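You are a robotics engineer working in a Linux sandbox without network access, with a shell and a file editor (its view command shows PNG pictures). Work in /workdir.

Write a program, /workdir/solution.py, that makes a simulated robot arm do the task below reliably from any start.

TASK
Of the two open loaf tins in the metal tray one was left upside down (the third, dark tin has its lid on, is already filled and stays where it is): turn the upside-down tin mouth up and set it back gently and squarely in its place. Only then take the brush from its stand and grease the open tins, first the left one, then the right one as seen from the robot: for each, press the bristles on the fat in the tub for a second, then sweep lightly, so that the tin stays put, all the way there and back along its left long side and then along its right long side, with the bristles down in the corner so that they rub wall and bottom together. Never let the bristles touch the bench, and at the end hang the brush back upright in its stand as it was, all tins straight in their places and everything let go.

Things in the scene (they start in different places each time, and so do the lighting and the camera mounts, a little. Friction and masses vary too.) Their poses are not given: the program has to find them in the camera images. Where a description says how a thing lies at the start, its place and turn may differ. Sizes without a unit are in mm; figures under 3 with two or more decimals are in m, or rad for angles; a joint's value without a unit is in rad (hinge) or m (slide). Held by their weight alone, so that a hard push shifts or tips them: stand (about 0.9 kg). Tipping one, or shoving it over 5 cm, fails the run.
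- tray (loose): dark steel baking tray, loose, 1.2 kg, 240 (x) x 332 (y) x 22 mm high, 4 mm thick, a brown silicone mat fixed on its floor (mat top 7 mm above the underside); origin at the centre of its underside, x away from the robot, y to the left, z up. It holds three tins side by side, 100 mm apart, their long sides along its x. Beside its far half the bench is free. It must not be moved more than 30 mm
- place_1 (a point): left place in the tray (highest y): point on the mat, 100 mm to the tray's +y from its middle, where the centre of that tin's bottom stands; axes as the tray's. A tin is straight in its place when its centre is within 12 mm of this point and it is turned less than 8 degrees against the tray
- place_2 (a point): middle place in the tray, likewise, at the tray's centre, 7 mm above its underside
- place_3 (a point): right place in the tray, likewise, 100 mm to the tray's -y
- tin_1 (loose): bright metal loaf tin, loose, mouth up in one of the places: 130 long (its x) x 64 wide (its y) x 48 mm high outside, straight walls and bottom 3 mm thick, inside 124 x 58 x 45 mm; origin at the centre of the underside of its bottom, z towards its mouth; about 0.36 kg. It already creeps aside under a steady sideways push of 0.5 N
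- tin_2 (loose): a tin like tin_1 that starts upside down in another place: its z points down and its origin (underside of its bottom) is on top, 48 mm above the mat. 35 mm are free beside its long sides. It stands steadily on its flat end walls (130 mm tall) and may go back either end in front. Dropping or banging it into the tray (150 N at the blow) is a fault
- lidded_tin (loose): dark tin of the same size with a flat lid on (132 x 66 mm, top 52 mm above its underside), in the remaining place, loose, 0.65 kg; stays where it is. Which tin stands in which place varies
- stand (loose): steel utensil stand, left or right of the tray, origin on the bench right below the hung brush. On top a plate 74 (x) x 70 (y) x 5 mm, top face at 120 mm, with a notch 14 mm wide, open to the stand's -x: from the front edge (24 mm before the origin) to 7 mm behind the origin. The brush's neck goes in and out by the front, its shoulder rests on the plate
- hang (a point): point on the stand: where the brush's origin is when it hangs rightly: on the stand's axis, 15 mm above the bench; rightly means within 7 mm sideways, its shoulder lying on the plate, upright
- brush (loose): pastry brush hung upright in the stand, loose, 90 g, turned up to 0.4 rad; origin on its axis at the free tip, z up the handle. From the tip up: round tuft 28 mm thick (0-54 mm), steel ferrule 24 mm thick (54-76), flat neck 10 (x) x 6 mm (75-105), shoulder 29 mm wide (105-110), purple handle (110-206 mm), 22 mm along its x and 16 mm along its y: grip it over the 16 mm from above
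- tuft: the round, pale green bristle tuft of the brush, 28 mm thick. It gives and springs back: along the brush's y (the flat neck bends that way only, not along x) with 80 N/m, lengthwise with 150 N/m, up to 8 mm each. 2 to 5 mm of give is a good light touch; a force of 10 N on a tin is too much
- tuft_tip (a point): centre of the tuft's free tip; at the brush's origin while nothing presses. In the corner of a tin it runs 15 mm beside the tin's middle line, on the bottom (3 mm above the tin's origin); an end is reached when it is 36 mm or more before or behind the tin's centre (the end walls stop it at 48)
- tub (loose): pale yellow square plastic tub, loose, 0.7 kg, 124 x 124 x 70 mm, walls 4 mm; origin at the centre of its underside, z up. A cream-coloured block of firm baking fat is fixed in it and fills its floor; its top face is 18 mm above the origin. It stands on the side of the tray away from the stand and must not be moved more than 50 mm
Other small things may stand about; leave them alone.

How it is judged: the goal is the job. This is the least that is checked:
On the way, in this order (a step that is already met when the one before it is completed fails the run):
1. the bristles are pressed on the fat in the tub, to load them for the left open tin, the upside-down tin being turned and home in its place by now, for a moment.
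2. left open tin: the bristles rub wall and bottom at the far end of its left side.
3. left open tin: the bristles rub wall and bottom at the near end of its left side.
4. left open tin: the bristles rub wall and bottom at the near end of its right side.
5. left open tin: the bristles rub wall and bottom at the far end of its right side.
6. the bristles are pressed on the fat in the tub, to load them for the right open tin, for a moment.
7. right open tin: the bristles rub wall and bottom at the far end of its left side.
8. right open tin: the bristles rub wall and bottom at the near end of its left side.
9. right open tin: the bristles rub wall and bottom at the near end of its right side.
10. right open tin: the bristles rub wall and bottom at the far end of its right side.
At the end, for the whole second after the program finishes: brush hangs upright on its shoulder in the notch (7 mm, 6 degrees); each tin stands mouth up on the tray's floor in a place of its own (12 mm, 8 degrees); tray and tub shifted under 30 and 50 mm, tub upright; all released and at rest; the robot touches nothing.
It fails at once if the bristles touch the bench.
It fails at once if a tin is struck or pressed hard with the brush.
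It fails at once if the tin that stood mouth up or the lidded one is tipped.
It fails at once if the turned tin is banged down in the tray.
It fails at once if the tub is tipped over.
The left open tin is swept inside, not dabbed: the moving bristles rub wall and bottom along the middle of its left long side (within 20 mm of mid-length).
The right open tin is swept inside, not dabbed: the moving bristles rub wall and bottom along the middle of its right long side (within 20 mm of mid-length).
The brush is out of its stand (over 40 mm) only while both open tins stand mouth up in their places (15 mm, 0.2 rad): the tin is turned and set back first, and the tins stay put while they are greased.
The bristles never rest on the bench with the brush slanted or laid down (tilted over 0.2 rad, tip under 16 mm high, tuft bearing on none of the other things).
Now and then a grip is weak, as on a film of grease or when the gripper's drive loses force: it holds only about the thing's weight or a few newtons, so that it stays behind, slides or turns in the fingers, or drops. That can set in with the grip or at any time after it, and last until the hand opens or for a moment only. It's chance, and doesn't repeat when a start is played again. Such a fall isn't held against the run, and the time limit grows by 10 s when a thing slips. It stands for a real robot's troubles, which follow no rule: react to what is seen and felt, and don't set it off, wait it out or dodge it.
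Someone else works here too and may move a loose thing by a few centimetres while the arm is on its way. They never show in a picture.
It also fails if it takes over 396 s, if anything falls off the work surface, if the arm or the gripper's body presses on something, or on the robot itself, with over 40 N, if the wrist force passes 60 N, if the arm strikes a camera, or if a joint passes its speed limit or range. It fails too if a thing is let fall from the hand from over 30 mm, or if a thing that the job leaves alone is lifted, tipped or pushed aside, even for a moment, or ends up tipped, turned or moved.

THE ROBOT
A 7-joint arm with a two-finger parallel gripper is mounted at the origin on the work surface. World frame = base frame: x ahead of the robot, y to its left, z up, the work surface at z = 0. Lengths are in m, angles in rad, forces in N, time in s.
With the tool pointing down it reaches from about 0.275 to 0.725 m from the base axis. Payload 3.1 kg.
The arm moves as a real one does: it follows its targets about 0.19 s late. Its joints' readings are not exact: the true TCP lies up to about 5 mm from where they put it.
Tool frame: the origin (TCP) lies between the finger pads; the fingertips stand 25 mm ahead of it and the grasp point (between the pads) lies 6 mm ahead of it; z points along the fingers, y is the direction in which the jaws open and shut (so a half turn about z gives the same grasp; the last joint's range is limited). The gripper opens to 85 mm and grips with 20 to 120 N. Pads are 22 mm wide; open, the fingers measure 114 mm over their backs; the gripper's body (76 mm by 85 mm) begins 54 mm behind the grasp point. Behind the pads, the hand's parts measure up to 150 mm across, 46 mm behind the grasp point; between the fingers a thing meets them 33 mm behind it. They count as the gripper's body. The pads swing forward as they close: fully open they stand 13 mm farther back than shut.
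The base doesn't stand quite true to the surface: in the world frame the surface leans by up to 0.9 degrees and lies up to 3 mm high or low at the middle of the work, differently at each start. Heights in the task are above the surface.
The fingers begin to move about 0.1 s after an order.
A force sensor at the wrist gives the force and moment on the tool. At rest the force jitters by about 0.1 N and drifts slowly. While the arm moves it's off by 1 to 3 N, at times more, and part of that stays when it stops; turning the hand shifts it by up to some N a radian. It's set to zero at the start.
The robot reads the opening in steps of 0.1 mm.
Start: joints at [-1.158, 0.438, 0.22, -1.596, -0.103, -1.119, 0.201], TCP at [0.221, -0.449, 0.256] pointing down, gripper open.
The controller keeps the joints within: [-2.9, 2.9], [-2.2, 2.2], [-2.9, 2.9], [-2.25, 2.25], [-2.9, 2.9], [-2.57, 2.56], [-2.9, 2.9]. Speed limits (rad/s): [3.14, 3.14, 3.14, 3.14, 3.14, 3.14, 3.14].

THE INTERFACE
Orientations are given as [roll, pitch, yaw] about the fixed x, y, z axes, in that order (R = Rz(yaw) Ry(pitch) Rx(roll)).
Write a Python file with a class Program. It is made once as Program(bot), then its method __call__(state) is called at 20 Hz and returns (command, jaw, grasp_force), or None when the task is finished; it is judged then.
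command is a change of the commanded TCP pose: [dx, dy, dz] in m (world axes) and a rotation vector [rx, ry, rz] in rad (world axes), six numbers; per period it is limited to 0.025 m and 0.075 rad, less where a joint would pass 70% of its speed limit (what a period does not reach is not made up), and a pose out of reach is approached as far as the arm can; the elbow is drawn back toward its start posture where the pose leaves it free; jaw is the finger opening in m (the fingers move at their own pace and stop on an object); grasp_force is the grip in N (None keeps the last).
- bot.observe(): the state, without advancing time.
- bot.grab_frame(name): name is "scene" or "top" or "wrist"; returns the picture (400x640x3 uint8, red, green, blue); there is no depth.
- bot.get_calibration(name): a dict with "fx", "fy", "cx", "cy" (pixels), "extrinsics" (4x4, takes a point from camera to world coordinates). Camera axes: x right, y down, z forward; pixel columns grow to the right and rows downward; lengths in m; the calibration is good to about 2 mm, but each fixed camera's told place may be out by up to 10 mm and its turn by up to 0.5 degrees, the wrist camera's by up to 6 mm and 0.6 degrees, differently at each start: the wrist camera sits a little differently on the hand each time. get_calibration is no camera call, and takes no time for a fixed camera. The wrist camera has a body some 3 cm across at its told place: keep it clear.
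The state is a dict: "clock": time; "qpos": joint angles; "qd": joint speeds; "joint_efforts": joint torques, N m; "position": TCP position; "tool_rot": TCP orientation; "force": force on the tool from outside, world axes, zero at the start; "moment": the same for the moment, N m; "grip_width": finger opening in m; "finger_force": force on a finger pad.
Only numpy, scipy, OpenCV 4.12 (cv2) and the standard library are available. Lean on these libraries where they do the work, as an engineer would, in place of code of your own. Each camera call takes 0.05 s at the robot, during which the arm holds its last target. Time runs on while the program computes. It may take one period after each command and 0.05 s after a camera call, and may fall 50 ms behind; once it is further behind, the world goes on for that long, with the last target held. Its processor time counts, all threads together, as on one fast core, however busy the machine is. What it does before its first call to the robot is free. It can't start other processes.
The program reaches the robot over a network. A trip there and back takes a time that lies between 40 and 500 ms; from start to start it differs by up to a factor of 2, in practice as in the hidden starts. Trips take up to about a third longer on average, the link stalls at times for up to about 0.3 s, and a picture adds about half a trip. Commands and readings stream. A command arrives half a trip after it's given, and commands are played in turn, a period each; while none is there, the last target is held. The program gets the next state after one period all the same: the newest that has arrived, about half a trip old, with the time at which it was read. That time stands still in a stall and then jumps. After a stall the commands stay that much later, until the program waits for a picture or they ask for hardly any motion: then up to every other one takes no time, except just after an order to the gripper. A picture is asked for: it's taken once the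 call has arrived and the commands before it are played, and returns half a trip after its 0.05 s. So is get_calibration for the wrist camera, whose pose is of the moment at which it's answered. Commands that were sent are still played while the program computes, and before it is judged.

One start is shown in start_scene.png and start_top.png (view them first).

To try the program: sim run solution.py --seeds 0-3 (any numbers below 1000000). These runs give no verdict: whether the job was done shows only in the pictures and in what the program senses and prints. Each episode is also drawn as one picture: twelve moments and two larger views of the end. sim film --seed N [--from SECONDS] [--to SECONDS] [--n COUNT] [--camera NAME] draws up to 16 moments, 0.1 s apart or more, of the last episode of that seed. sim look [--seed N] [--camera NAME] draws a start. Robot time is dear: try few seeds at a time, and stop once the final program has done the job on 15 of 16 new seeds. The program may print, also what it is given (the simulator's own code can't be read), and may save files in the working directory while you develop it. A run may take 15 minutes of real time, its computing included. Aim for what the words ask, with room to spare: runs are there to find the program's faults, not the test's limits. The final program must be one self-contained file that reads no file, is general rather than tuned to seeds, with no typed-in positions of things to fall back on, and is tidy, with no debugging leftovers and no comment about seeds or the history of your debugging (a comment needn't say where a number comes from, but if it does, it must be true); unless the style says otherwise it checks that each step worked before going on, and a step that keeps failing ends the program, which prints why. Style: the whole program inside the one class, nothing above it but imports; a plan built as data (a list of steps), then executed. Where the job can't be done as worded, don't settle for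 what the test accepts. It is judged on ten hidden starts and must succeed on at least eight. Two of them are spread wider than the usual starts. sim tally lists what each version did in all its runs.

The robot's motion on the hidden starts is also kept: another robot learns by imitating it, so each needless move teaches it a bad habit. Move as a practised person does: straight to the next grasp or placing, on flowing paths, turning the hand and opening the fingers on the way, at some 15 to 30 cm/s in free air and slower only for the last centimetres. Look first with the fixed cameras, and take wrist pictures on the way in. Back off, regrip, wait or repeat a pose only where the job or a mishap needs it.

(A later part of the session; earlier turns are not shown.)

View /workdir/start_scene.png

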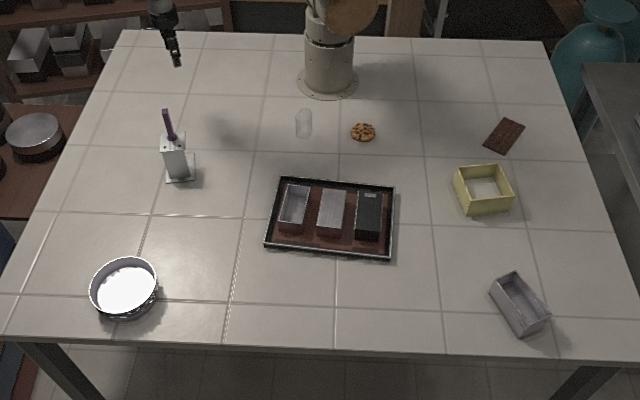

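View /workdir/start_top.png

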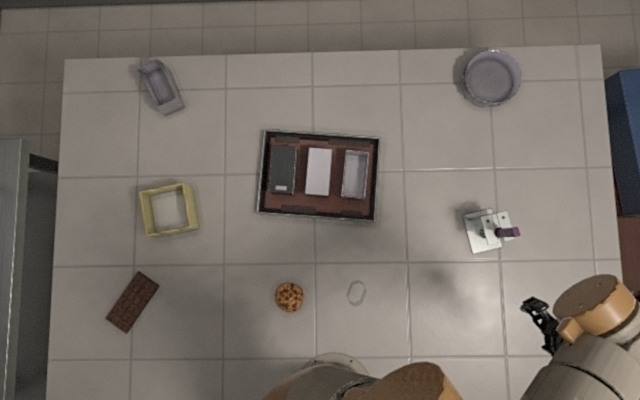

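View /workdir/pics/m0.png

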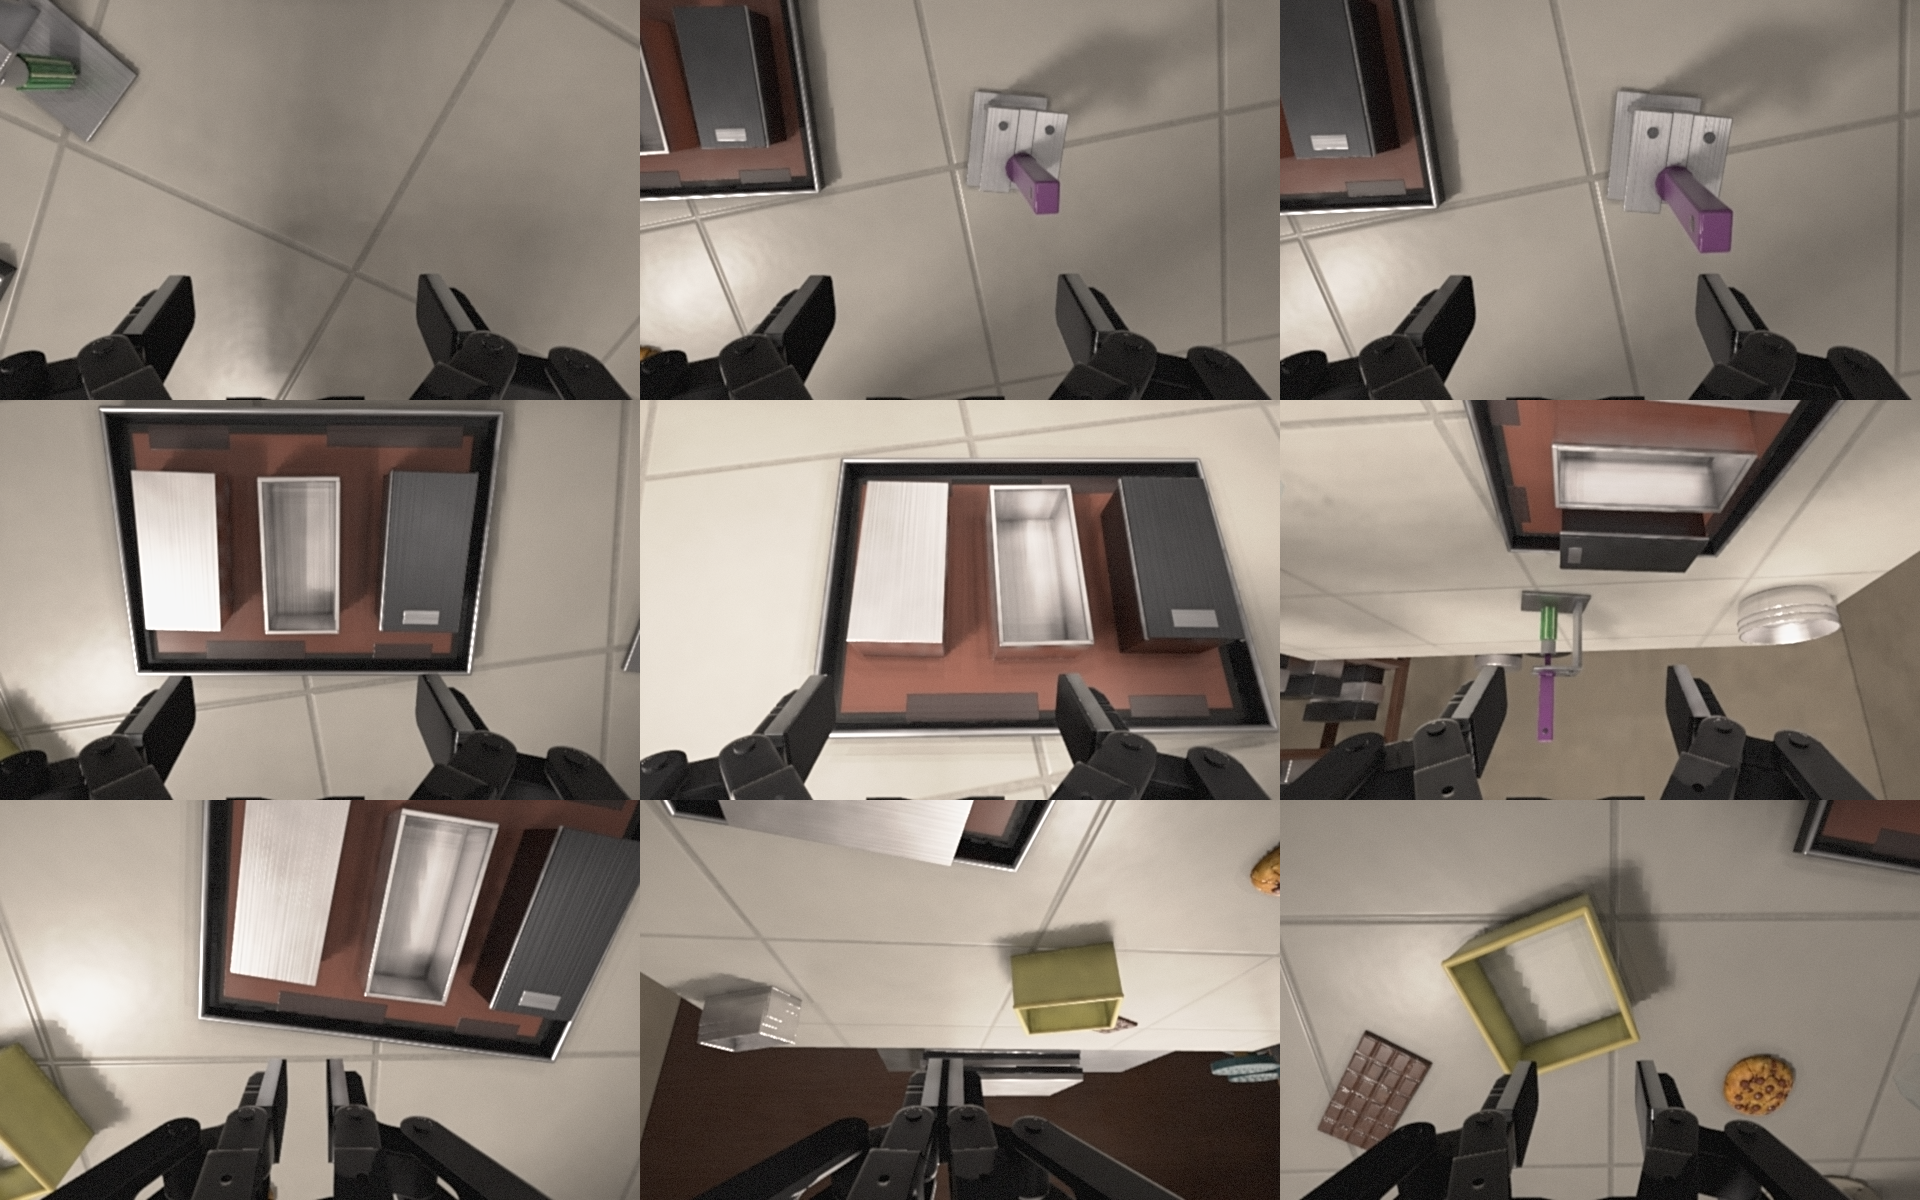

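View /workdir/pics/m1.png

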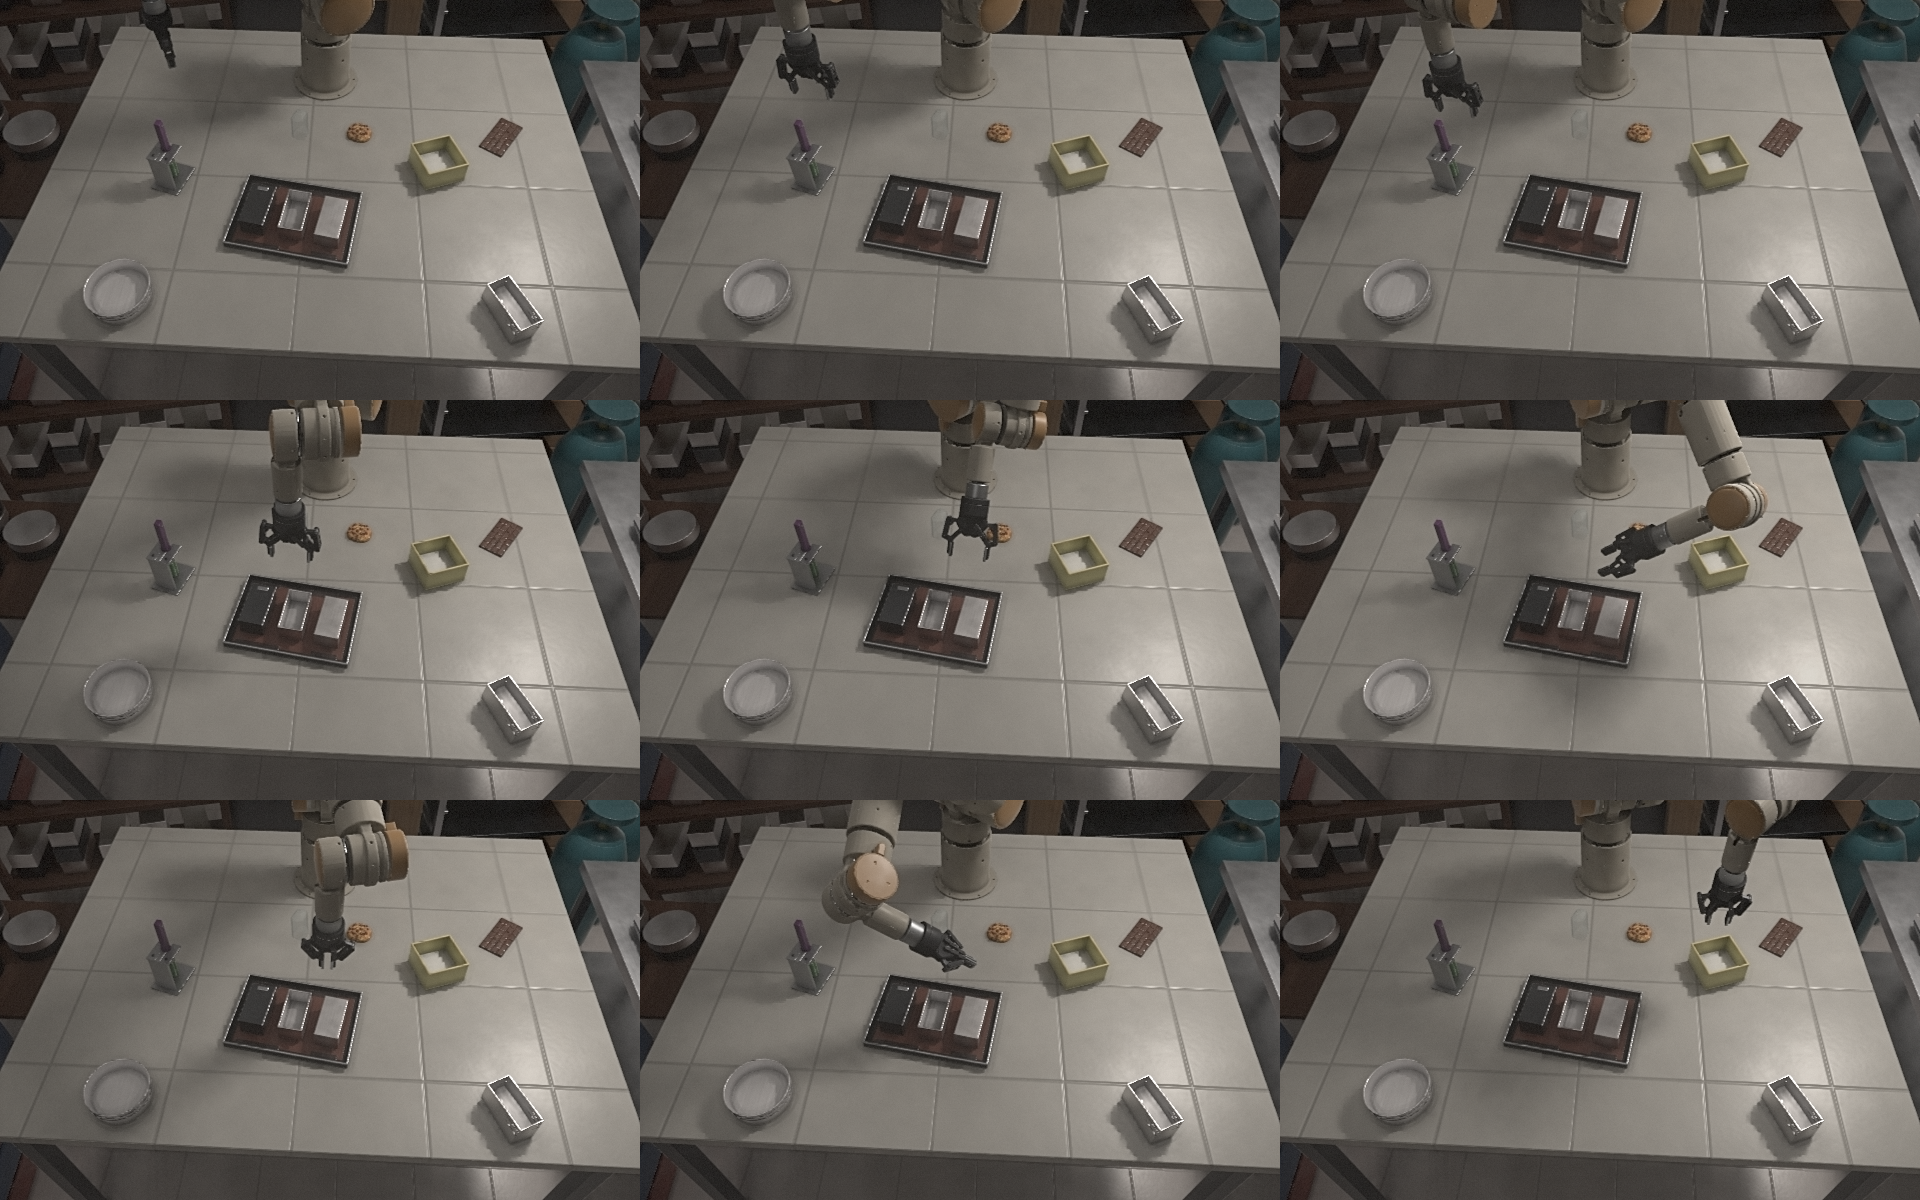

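```bash
cd /workdir; cat > kin.py <<'E'
import pickle,numpy as np
from scipy.spatial.transform import Rotation as Ro
from scipy.optimize import least_squares
np.set_printoptions(precision=4,suppress=True,linewidth=200)
log,pics=pickle.load(open('data/p2.pkl','rb'))
Q=np.array([l[0]['qpos'] for l in log]);P=np.array([l[0]['position'] for l in log]);R=Ro.from_euler('xyz',[l[0]['tool_rot'] for l in log])
import itertools
def fk(ax,off,Rt,Q):
    r=Ro.identity(len(Q));p=np.zeros((len(Q),3))
    for i in range(7):
        p=p+r.apply(off[i]); r=r*Ro.from_rotvec(Q[:,i,None]*ax[i])
    return p+r.apply(off[7]),r*Rt
best=[]
for s in itertools.product([1,-1],repeat=6):
    ax=np.array([[0,0,1],[0,s[0],0],[0,0,s[1]],[0,s[2],0],[0,0,s[3]],[0,s[4],0],[0,0,s[5]]],float)
    _,r=fk(ax,np.zeros((8,3)),Ro.identity(),Q)
    d=r.inv()*R; m=d.mean(); best.append(((d*m.inv()).magnitude().mean(),s,m,ax))
best.sort(key=lambda b:b[0]); 
for b in best[:3]:print(b[0],b[1],b[2].as_rotvec())
_,s,m,ax=best[0]
f=lambda x:np.r_[(fk(ax,x.reshape(8,3),m,Q)[0]-P).ravel(),1e-3*x]
r=least_squares(f,np.zeros(24));print(r.x.reshape(8,3),np.abs(r.fun).max())
for l in log[150:260:5]: print(l[0]['qpos'],l[0]['qd'])
E
python3 kin.py
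```

```text
3.5353212306413693e-16 (1, 1, -1, 1, -1, 1) [ 0.     -0.      3.1412]
0.49437231750558874 (1, 1, -1, -1, -1, 1) [ 0.2701 -0.4632  3.0266]
0.5737492288396179 (1, 1, 1, -1, -1, -1) [-3.0757  0.1165 -0.486 ]
[[ 0.     -0.      0.183 ]
 [ 0.      0.0597  0.183 ]
 [-0.      0.0597  0.2083]
 [ 0.     -0.0497  0.2083]
 [-0.     -0.0497  0.1634]
 [ 0.     -0.037   0.1634]
 [-0.     -0.037   0.1676]
 [ 0.      0.      0.1676]] 0.00020834490430410925
[-0.0624  0.4566  0.1921 -1.7762 -0.2422 -0.6954  0.4316] [ 1.0608 -0.314  -0.9721 -1.4849 -0.4847  2.0807  0.9066]
[ 0.3423  0.5134 -0.2064 -2.0525 -0.3671 -0.1666  0.7064] [ 2.0137  0.9019 -2.0053 -0.7103  0.0181  2.1092  0.8416]
[ 0.7259  0.7509 -0.5279 -2.1773 -0.1731  0.2365  0.7518] [ 0.6861  0.4934 -0.4044 -0.2254  0.8085  0.752  -0.2402]
[ 0.7747  0.7797 -0.5524 -2.1907 -0.0531  0.2947  0.6797] [-0.017   0.0114  0.0002 -0.0127  0.31   -0.0084 -0.2926]
[ 0.7682  0.7651 -0.534  -2.1908  0.0124  0.2873  0.6102] [-0.0658 -0.0831  0.0743  0.0017  0.2367 -0.0901 -0.255 ]
[ 0.7529  0.7484 -0.5162 -2.182   0.0654  0.2701  0.5495] [-0.0512 -0.0525  0.0633  0.0369  0.1975 -0.0634 -0.2235]
[ 0.7356  0.7286 -0.4922 -2.1685  0.1427  0.2468  0.46  ] [ 0.0004 -0.0011 -0.0013  0.0035 -0.0019 -0.0001 -0.0036]
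[ 0.7328  0.7252 -0.4901 -2.1635  0.1486  0.2347  0.4443] [-0.0295 -0.0441  0.0159  0.0749  0.0206 -0.1674 -0.1627]
[ 0.721   0.7091 -0.4892 -2.1232  0.1326  0.1474  0.3905] [-0.063  -0.0764  0.0013  0.2468 -0.22   -0.5347 -0.2514]
[ 0.6959  0.6887 -0.4822 -2.041   0.0482 -0.0278  0.3205] [-0.1497 -0.0845  0.1032  0.4068 -0.4471 -0.8552 -0.3081]
[ 0.6424  0.6704 -0.4285 -1.9219 -0.0791 -0.2728  0.2307] [-0.2766 -0.0426  0.3356  0.5416 -0.5353 -1.0885 -0.4221]
[ 0.5685  0.669  -0.3238 -1.7733 -0.2078 -0.5599  0.1046] [-0.2889  0.0414  0.465   0.6453 -0.4902 -1.1781 -0.5816]
[ 0.5064  0.7129 -0.2051 -1.6092 -0.3246 -0.8506 -0.0518] [-0.1948  0.2583  0.4551  0.6565 -0.4558 -1.1215 -0.6614]
[ 0.4722  0.7898 -0.101  -1.454  -0.4389 -1.11   -0.2202] [-0.0789  0.3365  0.366   0.5722 -0.4589 -0.9367 -0.6757]
[ 0.4628  0.8744 -0.0234 -1.3305 -0.5505 -1.3137 -0.3857] [-0.0012  0.3253  0.253   0.4115 -0.4299 -0.6867 -0.6324]
[ 0.463   0.9463  0.0247 -1.2501 -0.6482 -1.4513 -0.5308] [ 0.0002  0.2448  0.1348  0.2353 -0.3412 -0.4198 -0.5109]
[ 0.4707  0.9948  0.0477 -1.2086 -0.7181 -1.5283 -0.6369] [ 0.0395  0.1413  0.0503  0.1062 -0.2112 -0.2069 -0.3279]
[ 0.4818  1.0197  0.0544 -1.1918 -0.7557 -1.5605 -0.6904] [ 0.0443  0.0535  0.0071  0.0316 -0.0637 -0.0505 -0.0996]
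[ 0.4873  1.025   0.0544 -1.1878 -0.7619 -1.5656 -0.7009] [ 0.0096  0.0096 -0.0013  0.0082 -0.0047 -0.0069 -0.0128]
[ 0.4893  1.0267  0.0532 -1.1864 -0.762  -1.5657 -0.7027] [ 0.0018  0.0049 -0.0202  0.0038  0.0001 -0.0011 -0.0035]
[ 0.4904  1.0277  0.0491 -1.1853 -0.762  -1.5657 -0.7038] [ 0.0072  0.0028 -0.0066  0.0048  0.      0.0002 -0.0042]
[ 0.4922  1.0289  0.0449 -1.1838 -0.7581 -1.5643 -0.7053] [-0.0052  0.0009 -0.0008  0.0019 -0.      0.0022 -0.0009]
```

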